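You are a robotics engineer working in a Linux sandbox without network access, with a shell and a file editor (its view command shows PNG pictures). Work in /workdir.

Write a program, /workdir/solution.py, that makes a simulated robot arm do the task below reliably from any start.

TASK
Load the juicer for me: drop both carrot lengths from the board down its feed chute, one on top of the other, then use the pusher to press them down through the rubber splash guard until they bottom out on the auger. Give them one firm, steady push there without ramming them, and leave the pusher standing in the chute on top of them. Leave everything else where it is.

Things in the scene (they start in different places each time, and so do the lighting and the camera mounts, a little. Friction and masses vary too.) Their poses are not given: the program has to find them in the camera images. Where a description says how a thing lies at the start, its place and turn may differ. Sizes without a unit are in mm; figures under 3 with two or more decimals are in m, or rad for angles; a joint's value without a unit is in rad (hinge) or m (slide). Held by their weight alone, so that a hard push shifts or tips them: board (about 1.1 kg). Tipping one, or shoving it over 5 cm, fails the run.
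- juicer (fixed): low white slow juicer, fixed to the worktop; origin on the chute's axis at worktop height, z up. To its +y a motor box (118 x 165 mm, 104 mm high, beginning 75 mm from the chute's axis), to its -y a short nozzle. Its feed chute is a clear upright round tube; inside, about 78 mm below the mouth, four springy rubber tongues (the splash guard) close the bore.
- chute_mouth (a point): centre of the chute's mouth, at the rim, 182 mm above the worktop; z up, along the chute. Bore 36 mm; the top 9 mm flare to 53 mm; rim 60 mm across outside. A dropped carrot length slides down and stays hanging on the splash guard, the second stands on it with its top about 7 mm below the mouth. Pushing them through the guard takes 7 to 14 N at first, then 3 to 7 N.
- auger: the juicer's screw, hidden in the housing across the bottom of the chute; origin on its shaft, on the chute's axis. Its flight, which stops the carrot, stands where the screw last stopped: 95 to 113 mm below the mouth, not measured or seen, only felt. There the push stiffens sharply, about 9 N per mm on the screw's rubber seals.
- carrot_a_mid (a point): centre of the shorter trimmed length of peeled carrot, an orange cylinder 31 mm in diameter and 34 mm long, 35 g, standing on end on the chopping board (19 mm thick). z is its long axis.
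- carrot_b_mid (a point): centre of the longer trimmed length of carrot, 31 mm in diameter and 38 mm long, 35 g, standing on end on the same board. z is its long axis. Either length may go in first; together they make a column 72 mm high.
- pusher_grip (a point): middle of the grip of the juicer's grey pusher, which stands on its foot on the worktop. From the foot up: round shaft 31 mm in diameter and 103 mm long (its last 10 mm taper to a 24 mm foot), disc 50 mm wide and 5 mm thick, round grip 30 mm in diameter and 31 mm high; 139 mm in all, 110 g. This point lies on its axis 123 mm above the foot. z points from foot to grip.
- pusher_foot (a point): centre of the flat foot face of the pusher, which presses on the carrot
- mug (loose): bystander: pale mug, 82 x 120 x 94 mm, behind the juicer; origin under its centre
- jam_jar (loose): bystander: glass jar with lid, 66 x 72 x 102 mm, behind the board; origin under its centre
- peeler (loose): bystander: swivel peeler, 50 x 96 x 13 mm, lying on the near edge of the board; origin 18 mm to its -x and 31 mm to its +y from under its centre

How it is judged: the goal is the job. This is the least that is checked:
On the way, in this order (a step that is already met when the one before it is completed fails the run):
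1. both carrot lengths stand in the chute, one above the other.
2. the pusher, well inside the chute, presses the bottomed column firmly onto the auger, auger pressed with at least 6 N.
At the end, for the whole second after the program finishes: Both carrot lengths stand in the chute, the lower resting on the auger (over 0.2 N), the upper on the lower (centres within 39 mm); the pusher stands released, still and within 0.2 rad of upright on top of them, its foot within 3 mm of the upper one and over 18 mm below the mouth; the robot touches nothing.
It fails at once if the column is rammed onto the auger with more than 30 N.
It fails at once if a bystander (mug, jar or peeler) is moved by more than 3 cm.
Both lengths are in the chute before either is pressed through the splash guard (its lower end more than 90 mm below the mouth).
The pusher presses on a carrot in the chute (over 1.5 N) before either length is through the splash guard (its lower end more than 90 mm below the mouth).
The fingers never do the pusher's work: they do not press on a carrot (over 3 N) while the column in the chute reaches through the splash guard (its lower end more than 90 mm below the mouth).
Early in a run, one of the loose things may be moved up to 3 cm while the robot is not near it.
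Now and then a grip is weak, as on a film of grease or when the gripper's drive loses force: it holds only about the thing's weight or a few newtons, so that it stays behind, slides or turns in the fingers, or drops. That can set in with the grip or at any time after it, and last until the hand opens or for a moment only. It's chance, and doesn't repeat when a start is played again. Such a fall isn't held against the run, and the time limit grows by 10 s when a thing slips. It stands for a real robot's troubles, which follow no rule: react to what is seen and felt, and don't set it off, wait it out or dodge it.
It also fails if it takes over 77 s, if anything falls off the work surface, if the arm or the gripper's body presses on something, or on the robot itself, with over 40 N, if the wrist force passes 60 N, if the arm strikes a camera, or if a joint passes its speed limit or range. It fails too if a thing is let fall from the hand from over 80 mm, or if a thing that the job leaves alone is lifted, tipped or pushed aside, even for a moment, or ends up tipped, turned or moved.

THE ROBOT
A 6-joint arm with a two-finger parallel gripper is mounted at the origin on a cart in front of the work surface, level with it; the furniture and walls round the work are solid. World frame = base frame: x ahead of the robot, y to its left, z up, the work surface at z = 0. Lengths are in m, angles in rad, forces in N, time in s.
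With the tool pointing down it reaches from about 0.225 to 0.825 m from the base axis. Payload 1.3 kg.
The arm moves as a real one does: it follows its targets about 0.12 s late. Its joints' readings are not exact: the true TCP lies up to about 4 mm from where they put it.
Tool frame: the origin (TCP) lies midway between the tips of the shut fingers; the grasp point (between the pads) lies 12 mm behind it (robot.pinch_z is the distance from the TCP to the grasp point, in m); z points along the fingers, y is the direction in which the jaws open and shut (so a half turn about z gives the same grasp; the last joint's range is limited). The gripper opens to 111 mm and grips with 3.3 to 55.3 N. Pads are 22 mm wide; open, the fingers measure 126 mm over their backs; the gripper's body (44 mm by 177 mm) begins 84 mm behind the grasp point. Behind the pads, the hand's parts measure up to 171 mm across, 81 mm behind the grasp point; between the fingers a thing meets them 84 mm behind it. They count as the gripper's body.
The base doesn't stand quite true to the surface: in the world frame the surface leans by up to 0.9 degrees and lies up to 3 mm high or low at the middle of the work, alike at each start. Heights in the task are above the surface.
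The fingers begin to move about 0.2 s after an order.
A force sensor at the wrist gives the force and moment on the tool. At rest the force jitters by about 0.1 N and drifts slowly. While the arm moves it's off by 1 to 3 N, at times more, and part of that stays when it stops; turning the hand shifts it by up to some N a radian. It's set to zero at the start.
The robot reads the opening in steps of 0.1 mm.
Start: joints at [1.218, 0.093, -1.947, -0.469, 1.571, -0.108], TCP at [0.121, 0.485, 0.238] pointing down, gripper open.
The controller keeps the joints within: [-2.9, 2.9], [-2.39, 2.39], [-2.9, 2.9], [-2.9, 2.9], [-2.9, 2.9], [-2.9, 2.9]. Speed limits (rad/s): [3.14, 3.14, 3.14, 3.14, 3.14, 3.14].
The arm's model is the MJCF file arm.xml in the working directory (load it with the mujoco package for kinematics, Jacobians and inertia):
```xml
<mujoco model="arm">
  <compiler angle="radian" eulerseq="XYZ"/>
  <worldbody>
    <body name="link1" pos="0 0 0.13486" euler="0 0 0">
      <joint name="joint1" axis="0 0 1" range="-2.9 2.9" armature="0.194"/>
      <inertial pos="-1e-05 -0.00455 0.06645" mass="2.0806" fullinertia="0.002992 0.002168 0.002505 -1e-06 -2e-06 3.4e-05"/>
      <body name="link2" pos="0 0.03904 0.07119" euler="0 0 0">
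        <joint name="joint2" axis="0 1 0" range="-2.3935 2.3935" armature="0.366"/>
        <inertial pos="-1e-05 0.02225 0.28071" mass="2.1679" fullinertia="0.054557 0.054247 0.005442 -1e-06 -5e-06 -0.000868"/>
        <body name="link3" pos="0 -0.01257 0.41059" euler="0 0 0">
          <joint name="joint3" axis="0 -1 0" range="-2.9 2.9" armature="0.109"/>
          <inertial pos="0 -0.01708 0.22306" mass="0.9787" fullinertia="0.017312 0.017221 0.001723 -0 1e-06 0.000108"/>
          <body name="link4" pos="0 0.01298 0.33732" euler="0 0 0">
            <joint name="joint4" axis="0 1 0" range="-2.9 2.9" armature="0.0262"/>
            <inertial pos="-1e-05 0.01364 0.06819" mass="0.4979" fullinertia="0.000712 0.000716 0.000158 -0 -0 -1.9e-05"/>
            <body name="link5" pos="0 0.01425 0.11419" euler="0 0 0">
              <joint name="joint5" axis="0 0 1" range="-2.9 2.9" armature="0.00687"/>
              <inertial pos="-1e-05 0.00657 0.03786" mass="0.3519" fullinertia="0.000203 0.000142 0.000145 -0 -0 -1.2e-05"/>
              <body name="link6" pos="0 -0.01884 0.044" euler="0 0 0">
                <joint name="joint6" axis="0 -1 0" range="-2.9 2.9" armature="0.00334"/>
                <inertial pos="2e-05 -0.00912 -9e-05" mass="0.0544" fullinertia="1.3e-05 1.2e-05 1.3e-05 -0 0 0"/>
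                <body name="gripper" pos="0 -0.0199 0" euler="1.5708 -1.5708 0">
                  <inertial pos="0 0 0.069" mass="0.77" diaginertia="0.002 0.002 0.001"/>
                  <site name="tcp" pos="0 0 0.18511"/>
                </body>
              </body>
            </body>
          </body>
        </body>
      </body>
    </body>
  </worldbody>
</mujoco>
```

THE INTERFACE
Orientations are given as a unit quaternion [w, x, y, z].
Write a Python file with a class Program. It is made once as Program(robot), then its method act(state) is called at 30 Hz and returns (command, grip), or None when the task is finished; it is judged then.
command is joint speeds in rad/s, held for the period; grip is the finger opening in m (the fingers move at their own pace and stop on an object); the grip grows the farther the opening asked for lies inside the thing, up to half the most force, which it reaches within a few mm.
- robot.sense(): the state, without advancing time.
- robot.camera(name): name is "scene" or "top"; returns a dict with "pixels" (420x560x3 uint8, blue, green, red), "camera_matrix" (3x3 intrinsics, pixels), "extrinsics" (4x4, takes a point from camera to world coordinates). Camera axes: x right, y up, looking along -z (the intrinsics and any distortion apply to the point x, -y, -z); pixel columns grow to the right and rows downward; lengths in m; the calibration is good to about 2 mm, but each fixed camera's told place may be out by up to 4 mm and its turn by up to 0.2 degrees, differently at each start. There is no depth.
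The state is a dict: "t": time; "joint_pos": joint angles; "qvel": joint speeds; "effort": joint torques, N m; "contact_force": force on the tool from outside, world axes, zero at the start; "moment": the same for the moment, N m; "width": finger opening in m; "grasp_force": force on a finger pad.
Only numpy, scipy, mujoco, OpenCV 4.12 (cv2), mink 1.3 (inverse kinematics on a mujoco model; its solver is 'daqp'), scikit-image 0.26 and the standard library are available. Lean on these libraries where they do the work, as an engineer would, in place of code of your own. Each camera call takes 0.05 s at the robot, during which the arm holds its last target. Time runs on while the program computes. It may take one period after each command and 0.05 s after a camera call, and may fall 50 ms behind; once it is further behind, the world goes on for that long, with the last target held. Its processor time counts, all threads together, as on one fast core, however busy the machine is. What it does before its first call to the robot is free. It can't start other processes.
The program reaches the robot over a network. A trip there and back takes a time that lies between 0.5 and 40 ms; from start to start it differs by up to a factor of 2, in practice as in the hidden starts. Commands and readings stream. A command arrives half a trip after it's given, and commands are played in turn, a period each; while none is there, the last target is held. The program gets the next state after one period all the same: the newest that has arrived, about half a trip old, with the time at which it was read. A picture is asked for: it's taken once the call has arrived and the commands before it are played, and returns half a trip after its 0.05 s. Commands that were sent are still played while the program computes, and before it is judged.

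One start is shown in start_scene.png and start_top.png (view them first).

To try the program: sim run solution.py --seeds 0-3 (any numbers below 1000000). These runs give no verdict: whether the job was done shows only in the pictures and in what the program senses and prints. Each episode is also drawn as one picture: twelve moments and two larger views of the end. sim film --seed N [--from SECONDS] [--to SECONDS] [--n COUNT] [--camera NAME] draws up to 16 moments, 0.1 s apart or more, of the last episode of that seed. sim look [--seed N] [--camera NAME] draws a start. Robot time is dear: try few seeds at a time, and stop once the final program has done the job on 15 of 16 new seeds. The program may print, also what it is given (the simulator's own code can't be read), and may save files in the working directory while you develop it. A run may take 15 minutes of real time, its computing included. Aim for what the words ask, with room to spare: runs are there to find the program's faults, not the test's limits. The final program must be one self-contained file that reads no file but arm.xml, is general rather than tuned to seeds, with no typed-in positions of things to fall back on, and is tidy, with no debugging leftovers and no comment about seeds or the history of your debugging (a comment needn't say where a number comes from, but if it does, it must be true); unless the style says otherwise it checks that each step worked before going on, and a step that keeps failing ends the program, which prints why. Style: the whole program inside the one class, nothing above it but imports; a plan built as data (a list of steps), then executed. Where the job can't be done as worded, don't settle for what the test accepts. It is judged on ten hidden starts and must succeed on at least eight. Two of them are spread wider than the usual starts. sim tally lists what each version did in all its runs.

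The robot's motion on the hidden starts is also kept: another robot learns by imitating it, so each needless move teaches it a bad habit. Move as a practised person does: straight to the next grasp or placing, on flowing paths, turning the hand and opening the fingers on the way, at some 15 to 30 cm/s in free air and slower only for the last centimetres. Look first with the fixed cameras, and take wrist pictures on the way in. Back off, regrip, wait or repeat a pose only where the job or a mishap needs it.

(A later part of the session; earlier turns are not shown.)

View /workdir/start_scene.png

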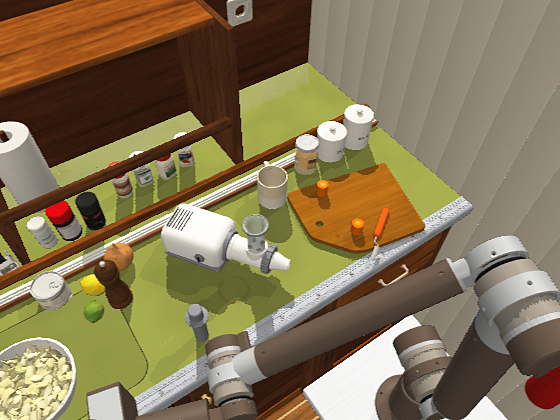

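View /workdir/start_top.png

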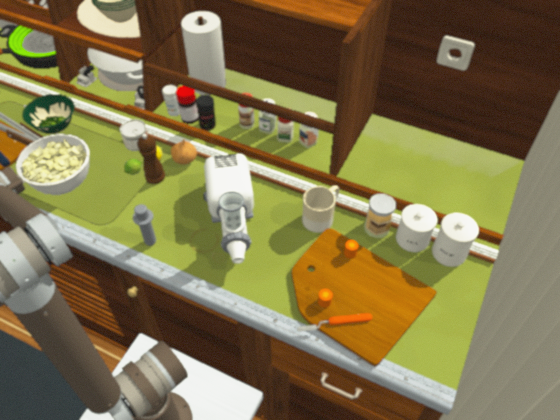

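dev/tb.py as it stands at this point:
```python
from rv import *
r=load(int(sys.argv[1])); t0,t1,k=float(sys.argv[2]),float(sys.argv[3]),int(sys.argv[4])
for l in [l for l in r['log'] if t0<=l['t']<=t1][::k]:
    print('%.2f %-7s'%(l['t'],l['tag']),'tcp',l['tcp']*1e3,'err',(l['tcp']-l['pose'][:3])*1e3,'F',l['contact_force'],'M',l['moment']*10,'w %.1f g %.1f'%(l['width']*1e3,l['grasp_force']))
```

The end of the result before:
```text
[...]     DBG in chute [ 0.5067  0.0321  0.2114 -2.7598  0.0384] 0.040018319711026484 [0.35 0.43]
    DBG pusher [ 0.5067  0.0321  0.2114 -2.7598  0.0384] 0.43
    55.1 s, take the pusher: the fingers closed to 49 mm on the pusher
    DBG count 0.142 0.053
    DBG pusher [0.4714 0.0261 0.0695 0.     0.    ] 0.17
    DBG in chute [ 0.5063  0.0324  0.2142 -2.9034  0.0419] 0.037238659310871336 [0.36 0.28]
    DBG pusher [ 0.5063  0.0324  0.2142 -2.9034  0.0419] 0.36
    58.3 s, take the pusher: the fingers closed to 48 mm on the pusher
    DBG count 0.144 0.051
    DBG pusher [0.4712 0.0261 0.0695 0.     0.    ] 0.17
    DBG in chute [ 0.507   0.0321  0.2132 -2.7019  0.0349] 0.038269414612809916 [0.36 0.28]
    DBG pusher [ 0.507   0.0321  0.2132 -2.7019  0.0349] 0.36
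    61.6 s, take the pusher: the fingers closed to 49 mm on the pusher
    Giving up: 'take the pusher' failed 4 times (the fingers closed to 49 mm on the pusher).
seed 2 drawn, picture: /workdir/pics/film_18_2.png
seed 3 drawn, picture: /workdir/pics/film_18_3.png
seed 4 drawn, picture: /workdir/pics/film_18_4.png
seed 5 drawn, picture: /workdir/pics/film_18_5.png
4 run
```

```bash
cd /workdir; cat >> dev/rv.py <<'E'
E
sed -i 's|^def load(i): .*|def load(i): return pickle.load(open(R[i] if abs(i)<1000 else [f for f in R if f.endswith(str(i)+".pkl")][0],"rb"))|' dev/rv.py; python dev/rv.py 464313605 10 48; python dev/tb.py 464313605 26.6 32.5 2; sim film --seed 5 --from 27 --to 34 --n 16
```

View /workdir/pics/plot.png

View /workdir/pics/crops.png

View /workdir/pics/film_18_5.png

```text
26.61 pick    tcp [383.1 259.5 149.5] err [-0.   6.7 20.2] F [ 1.7  0.4 -0.7] M [-0.4 -1.  -0.4] w 66.0 g 0.0
26.68 pick    tcp [383.3 259.3 141.9] err [ 0.2  6.5 19.1] F [ 1.2 -0.   0.8] M [-0.5 -0.9 -0.4] w 66.0 g 0.0
26.74 pick    tcp [383.3 259.2 134.4] err [ 0.2  6.4 16.5] F [ 1.3 -1.1 -0.4] M [-0.4 -0.9 -0.3] w 66.0 g 0.0
26.81 pick    tcp [383.2 259.1 127.5] err [ 0.1  6.3 12.4] F [ 0.6 -1.1 -0.5] M [-0.4 -0.8 -0.4] w 66.0 g 0.0
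26.88 pick    tcp [383.1 258.9 121.7] err [-0.   6.2  7.6] F [ 1.6 -0.3  0.3] M [-0.3 -0.7 -0.4] w 66.0 g 0.0
26.94 pick    tcp [383.  258.5 117.2] err [-0.1  5.7  3.2] F [ 1.8 -0.6 -0.1] M [-0.4 -1.  -0.3] w 66.0 g 0.0
27.01 pick    tcp [382.6 257.9 114. ] err [-0.5  5.1  0. ] F [ 1.7 -0.1 -0.6] M [-0.5 -0.9 -0.4] w 66.0 g 0.0
27.07 pick    tcp [382.4 257.6 112.4] err [-0.7  4.8 -1.6] F [ 2.  -0.9 -0. ] M [-0.5 -0.9 -0.4] w 66.0 g 0.0
27.14 pick    tcp [382.6 257.  111.5] err [-0.6  4.2 -2.5] F [ 1.8 -0.4  0.3] M [-0.4 -1.  -0.4] w 66.0 g 0.0
27.21 pick    tcp [382.8 256.1 110.8] err [-0.3  3.3 -3.2] F [ 1.4 -0.1  0.4] M [-0.5 -0.9 -0.4] w 63.4 g 0.0
27.27 pick    tcp [383.1 255.3 110.4] err [-0.   2.5 -3.6] F [ 1.4 -0.2 -0. ] M [-0.5 -0.8 -0.3] w 55.0 g 0.0
27.34 pick    tcp [383.3 254.7 110.1] err [ 0.2  1.9 -3.9] F [ 1.5 -0.1  0.1] M [-0.5 -0.9 -0.4] w 44.9 g 0.0
27.41 pick    tcp [383.5 254.2 109.9] err [ 0.4  1.4 -4.1] F [ 1.7 -0.8 -0.1] M [-0.4 -0.9 -0.3] w 34.5 g 0.0
27.48 bring_ove tcp [383.7 253.8 109.8] err [ 0.6  1.  -4.5] F [ 1.6 -0.5  0. ] M [-0.4 -0.8 -0.3] w 29.4 g 27.6
27.54 bring_ove tcp [383.7 253.8 109.8] err [ 0.6  1.  -6.3] F [ 1.3 -0.5  0.5] M [-0.4 -0.6 -0.4] w 29.4 g 27.6
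27.61 bring_ove tcp [383.8 253.7 109.8] err [  0.7   0.9 -10.7] F [ 1.4 -0.6  0.4] M [-0.5 -0.6 -0.4] w 29.4 g 27.6
27.68 brake   tcp [383.7 253.4 109.7] err [  0.6   0.6 -21.4] F [ 1.9 -0.7  1.1] M [-0.4 -1.  -0.3] w 29.8 g 6.5
27.74 brake   tcp [380.7 253.  109.2] err [ -2.4   0.2 -25.9] F [1.2 0.  0.5] M [ 1.4 -0.9 -0.4] w 30.0 g 2.5
27.81 brake   tcp [379.8 251.4 112.6] err [ -3.3  -1.4 -23.4] F [ 1.1 -1.3 -1.9] M [-0.6 -0.8 -0.3] w 29.8 g 2.5
27.88 put_back tcp [381.9 251.5 119. ] err [ -1.2  -1.3 -16.6] F [ 1.6 -0.4 -0.3] M [-0.5 -1.  -0.3] w 29.8 g 2.5
27.94 put_back tcp [383.4 251.6 123.2] err [  0.3  -1.2 -10.5] F [ 1.9 -0.4  0.4] M [-0.4 -1.  -0.3] w 29.8 g 2.5
28.01 put_back tcp [383.7 251.6 124.5] err [ 0.5 -1.2 -5. ] F [ 1.4 -0.7  0.3] M [-0.5 -0.8 -0.4] w 29.8 g 2.5
28.07 put_back tcp [383.6 251.6 124.4] err [ 0.5 -1.2  0.7] F [ 1.  -0.7  0.3] M [-0.6 -0.8 -0.3] w 29.8 g 2.5
28.14 put_back tcp [385.7 252.3 125.2] err [ 2.6 -0.5  6.3] F [ 0.8 -0.5  0.8] M [-0.8 -0.4 -0.3] w 29.8 g 2.5
28.21 put_back tcp [388.6 253.6 124. ] err [5.5 0.8 7.4] F [2.1 0.2 2.1] M [-0.9 -1.3 -0.3] w 30.0 g 2.5
28.27 put_back tcp [387.1 252.9 117.7] err [4.  0.1 1.7] F [ 1.2  0.4 -0.5] M [-0.4 -0.7 -0.4] w 29.8 g 2.5
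28.34 put_back tcp [385.8 253.  113. ] err [ 2.7  0.2 -3. ] F [ 2.1 -0.5  0.2] M [-0.5 -0.9 -0.3] w 29.8 g 2.5
28.41 brake   tcp [385.6 252.8 110.8] err [ 2.5  0.  -5.2] F [ 2.2 -0.6  0.3] M [-0.3 -0.9 -0.3] w 29.8 g 2.5
28.48 brake   tcp [385.2 252.8 109.5] err [ 2.1  0.  -6.5] F [ 1.2 -0.2 -0.1] M [-0.3 -0.8 -0.4] w 29.8 g 2.5
28.54 brake   tcp [385.  252.8 108.9] err [ 1.9 -0.  -7.1] F [ 1.1 -0.4  1.3] M [-0.3 -0.8 -0.4] w 29.8 g 3.5
28.61 stand_bac tcp [385.2 252.8 108.9] err [ 2.1  0.  -7.1] F [ 1.4 -0.8  1.5] M [-0.3 -0.7 -0.4] w 30.0 g 2.7
28.68 stand_bac tcp [385.2 252.9 108.9] err [ 2.1  0.1 -7.1] F [ 1.2 -0.7  2.1] M [-0.5 -0.7 -0.4] w 30.0 g 2.7
28.74 stand_bac tcp [385.2 253.  108.9] err [ 2.1  0.2 -7.1] F [ 1.  -0.5  2.7] M [-0.6 -0.6 -0.4] w 30.0 g 2.7
28.81 stand_bac tcp [385.1 253.1 108.8] err [ 2.   0.3 -7.2] F [ 1.2 -0.5  3.5] M [-0.6 -0.7 -0.3] w 30.1 g 1.6
28.88 stand_bac tcp [384.6 254.4 108.9] err [ 1.5  1.6 -7.1] F [ 1.8 -0.1  3.5] M [ 0.  -1.6 -0.3] w 36.3 g 1.7
28.94 stand_bac tcp [384.2 253.5 108.2] err [ 1.1  0.7 -8.8] F [ 1.2 -0.8  0.9] M [-0.5 -1.  -0.4] w 45.9 g 0.6
29.01 stand_bac tcp [383.8 252.  107.2] err [  0.7  -0.8 -12.7] F [ 1.6 -0.4 -0.1] M [-0.4 -0.9 -0.4] w 56.2 g 0.0
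29.07 stand_bac tcp [383.7 251.7 106.9] err [  0.6  -1.1 -18.8] F [ 1.5 -0.8 -0.5] M [-0.5 -1.  -0.3] w 63.5 g 0.0
29.14 stand_bac tcp [382.3 250.7 106. ] err [ -0.9  -2.1 -28.7] F [ 1.3 -0.3 -0. ] M [-0.5 -1.1 -0.2] w 65.3 g 0.5
29.21 stand_bac tcp [379.9 248.5 107. ] err [ -3.2  -4.3 -38.8] F [ 1.6 -1.  -1.3] M [-0.6 -0.6 -0.4] w 65.9 g 0.0
29.27 stand_bac tcp [380.4 248.8 114.2] err [ -2.8  -4.  -42.8] F [ 1.9 -0.  -1.3] M [-0.4 -1.  -0.3] w 66.0 g 0.0
29.34 stand_bac tcp [380.8 249.9 123.9] err [ -2.3  -2.9 -42.1] F [ 1.2 -0.5  0.1] M [-0.4 -1.  -0.3] w 66.0 g 0.0
29.41 stand_bac tcp [381.5 250.4 134.5] err [ -1.6  -2.3 -37.4] F [ 0.9 -1.2 -0.8] M [-0.5 -1.  -0.3] w 66.0 g 0.0
29.48 stand_bac tcp [382.2 250.9 144.5] err [ -0.9  -1.9 -30.5] F [ 1.1 -0.4  0.8] M [-0.3 -1.  -0.3] w 66.0 g 0.0
29.54 stand_bac tcp [382.7 251.2 152.2] err [ -0.4  -1.6 -23.8] F [ 2.6 -1.  -0.5] M [-0.4 -0.9 -0.3] w 66.0 g 0.0
29.61 pick    tcp [382.8 251.3 157.1] err [ -0.3  -1.5 -18.9] F [ 1.3 -0.8  0.5] M [-0.4 -1.  -0.3] w 66.0 g 0.0
29.82 pick    tcp [384.  252.7 164. ] err [  0.8  -0.1 -12. ] F [ 1.  -0.7 -0.1] M [-0.4 -0.9 -0.3] w 66.0 g 0.0
29.89 pick    tcp [384.3 253.1 164.9] err [  0.8  -0.1 -11.1] F [ 1.1 -0.9  0.1] M [-0.4 -0.9 -0.3] w 66.0 g 0.0
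29.96 pick    tcp [384.6 253.4 165.5] err [  0.5  -0.3 -10.5] F [ 1.8 -0.5 -0.1] M [-0.5 -0.9 -0.3] w 66.0 g 0.0
30.02 pick    tcp [385.  253.8 166. ] err [ -0.1  -0.8 -10. ] F [ 1.5 -0.9 -0.1] M [-0.4 -0.9 -0.3] w 66.0 g 0.0
30.09 pick    tcp [385.5 254.4 166.7] err [-0.6 -1.2 -9.3] F [ 1.4 -0.1  0.2] M [-0.4 -0.9 -0.4] w 66.0 g 0.0
30.16 pick    tcp [386.5 255.3 167.9] err [-0.8 -1.4 -8.1] F [ 1.7 -0.9 -0.2] M [-0.5 -1.  -0.4] w 66.0 g 0.0
30.23 pick    tcp [387.7 256.3 169.4] err [-0.5 -1.2 -6.6] F [1.2 0.  0.5] M [-0.5 -0.8 -0.3] w 66.0 g 0.0
30.29 pick    tcp [389.1 257.6 170.1] err [ 0.4 -0.4 -5.9] F [ 1.6 -0.2  0.7] M [-0.3 -0.9 -0.3] w 66.0 g 0.0
30.36 pick    tcp [389.8 258.3 169.5] err [ 0.9  0.1 -6.3] F [ 1.2 -0.3  0.2] M [-0.3 -1.  -0.4] w 66.0 g 0.0
30.43 pick    tcp [390.4 258.9 168.8] err [ 1.4  0.6 -6.1] F [ 1.4 -0.4  0.3] M [-0.4 -0.9 -0.4] w 66.0 g 0.0
30.49 pick    tcp [390.8 259.3 168.2] err [ 1.8  1.  -4.9] F [ 1.5 -0.7  0.2] M [-0.4 -1.  -0.4] w 66.0 g 0.0
30.56 pick    tcp [390.7 259.3 166.9] err [ 1.7  1.  -3.1] F [ 1.9 -0.2  0.6] M [-0.4 -0.9 -0.4] w 66.0 g 0.0
30.62 pick    tcp [391.1 259.5 165.6] err [ 2.1  1.2 -0.4] F [ 1.3 -0.2  0.3] M [-0.5 -0.7 -0.3] w 66.0 g 0.0
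30.69 pick    tcp [393.1 260.5 165. ] err [4.1 2.2 3.3] F [1.8 0.  0.7] M [-0.5 -0.9 -0.3] w 66.0 g 0.0
30.76 pick    tcp [394.  260.9 162.4] err [4.9 2.6 5. ] F [ 2.3 -0.   0.5] M [-0.3 -1.  -0.4] w 66.0 g 0.0
30.82 pick    tcp [392.8 260.4 157.2] err [3.8 2.1 4.6] F [ 1.8 -1.1  0.8] M [-0.6 -0.8 -0.4] w 66.0 g 0.0
30.89 pick    tcp [392.2 260.1 152.3] err [3.1 1.8 5.4] F [ 1.3 -0.8  0.4] M [-0.4 -1.  -0.4] w 66.0 g 0.0
30.96 pick    tcp [391.8 259.8 147.3] err [2.7 1.5 7.2] F [ 1.  -0.5  0.4] M [-0.4 -0.9 -0.4] w 66.0 g 0.0
31.02 pick    tcp [391.3 259.7 141.7] err [2.3 1.4 8.8] F [ 1.9 -1.2  0.7] M [-0.3 -0.9 -0.4] w 66.0 g 0.0
31.09 pick    tcp [391.  259.5 135.5] err [1.9 1.2 9.6] F [ 1.4 -0.4  0.4] M [-0.4 -0.8 -0.3] w 66.0 g 0.0
31.16 pick    tcp [390.7 259.4 128.6] err [1.7 1.1 8.6] F [ 1.8 -0.8  1. ] M [-0.4 -1.  -0.4] w 66.0 g 0.0
31.23 pick    tcp [390.4 259.2 121.6] err [1.4 0.9 5.4] F [ 1.4 -2.2 -0.1] M [-0.3 -0.9 -0.3] w 66.0 g 0.0
31.29 pick    tcp [390.1 259.  115.2] err [1.  0.7 0.8] F [ 1.9 -1.3  0.4] M [-0.5 -0.8 -0.3] w 66.0 g 0.0
31.36 pick    tcp [389.8 258.9 110.4] err [ 0.8  0.6 -3.6] F [ 2.3 -0.7 -0.4] M [-0.5 -1.  -0.3] w 66.0 g 0.0
31.43 pick    tcp [389.6 258.8 107.4] err [ 0.6  0.5 -6.6] F [ 1.5 -0.3 -0.4] M [-0.4 -0.9 -0.4] w 66.0 g 0.0
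31.49 pick    tcp [389.6 258.8 106.1] err [ 0.6  0.5 -7.9] F [ 1.7 -0.6 -0.5] M [-0.5 -0.9 -0.4] w 66.0 g 0.0
31.56 pick    tcp [389.7 258.9 105.8] err [ 0.7  0.6 -8.2] F [ 1.2 -0.8  0. ] M [-0.5 -0.9 -0.3] w 66.0 g 0.0
31.62 pick    tcp [389.7 258.9 105.7] err [ 0.7  0.6 -8.3] F [ 1.5 -0.8 -0. ] M [-0.5 -0.9 -0.3] w 65.7 g 0.0
31.69 pick    tcp [389.7 258.8 105.6] err [ 0.7  0.5 -8.4] F [ 1.5 -0.8  0. ] M [-0.4 -0.9 -0.3] w 59.5 g 0.0
31.76 pick    tcp [389.6 258.8 105.6] err [ 0.6  0.5 -8.4] F [ 1.4 -0.8  0. ] M [-0.5 -0.9 -0.3] w 50.0 g 0.0
31.82 pick    tcp [389.6 258.8 105.5] err [ 0.6  0.5 -8.5] F [ 1.5 -0.5  0.2] M [-0.5 -0.9 -0.3] w 39.7 g 0.0
31.89 pick    tcp [389.5 258.8 105.5] err [ 0.5  0.5 -8.5] F [ 1.5 -0.8  0. ] M [-0.5 -0.9 -0.3] w 29.2 g 0.0
31.96 pick    tcp [389.5 258.8 105.4] err [ 0.5  0.5 -8.6] F [ 1.5 -0.8 -0.1] M [-0.5 -0.9 -0.3] w 18.6 g 0.0
32.02 pick    tcp [389.5 258.7 105.4] err [ 0.5  0.4 -8.6] F [ 1.5 -0.7  0.2] M [-0.4 -0.9 -0.3] w 8.1 g 0.0
32.09 pick    tcp [389.5 258.7 105.4] err [ 0.5  0.4 -8.6] F [ 1.4 -0.8  0. ] M [-0.4 -0.9 -0.3] w 2.0 g 0.0
32.16 pick    tcp [389.5 258.7 105.3] err [ 0.4  0.4 -8.7] F [ 1.6 -0.6 -0.1] M [-0.5 -0.9 -0.3] w 0.5 g 0.0
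32.23 pick    tcp [389.5 258.7 105.3] err [ 0.4  0.4 -8.7] F [ 1.5 -0.6  0.2] M [-0.4 -0.9 -0.4] w 0.4 g 0.0
32.29 pick    tcp [389.5 258.7 105.3] err [ 0.4  0.4 -8.7] F [ 1.5 -0.7  0.1] M [-0.5 -0.9 -0.3] w 0.4 g 0.0
32.36 pick    tcp [389.5 258.7 105.3] err [ 0.4  0.4 -8.7] F [ 1.3 -0.8  0.1] M [-0.5 -0.9 -0.3] w 0.4 g 0.0
32.42 brake   tcp [389.5 258.7 105.3] err [ 0.4  0.4 -8.7] F [ 1.4 -0.7 -0.1] M [-0.5 -0.9 -0.3] w 0.4 g 0.0
32.49 brake   tcp [389.5 258.7 105.3] err [ 0.4  0.4 -8.7] F [ 1.5 -0.7  0.1] M [-0.5 -0.8 -0.3] w 0.4 g 0.0
picture: /workdir/pics/part_0_5.png
```

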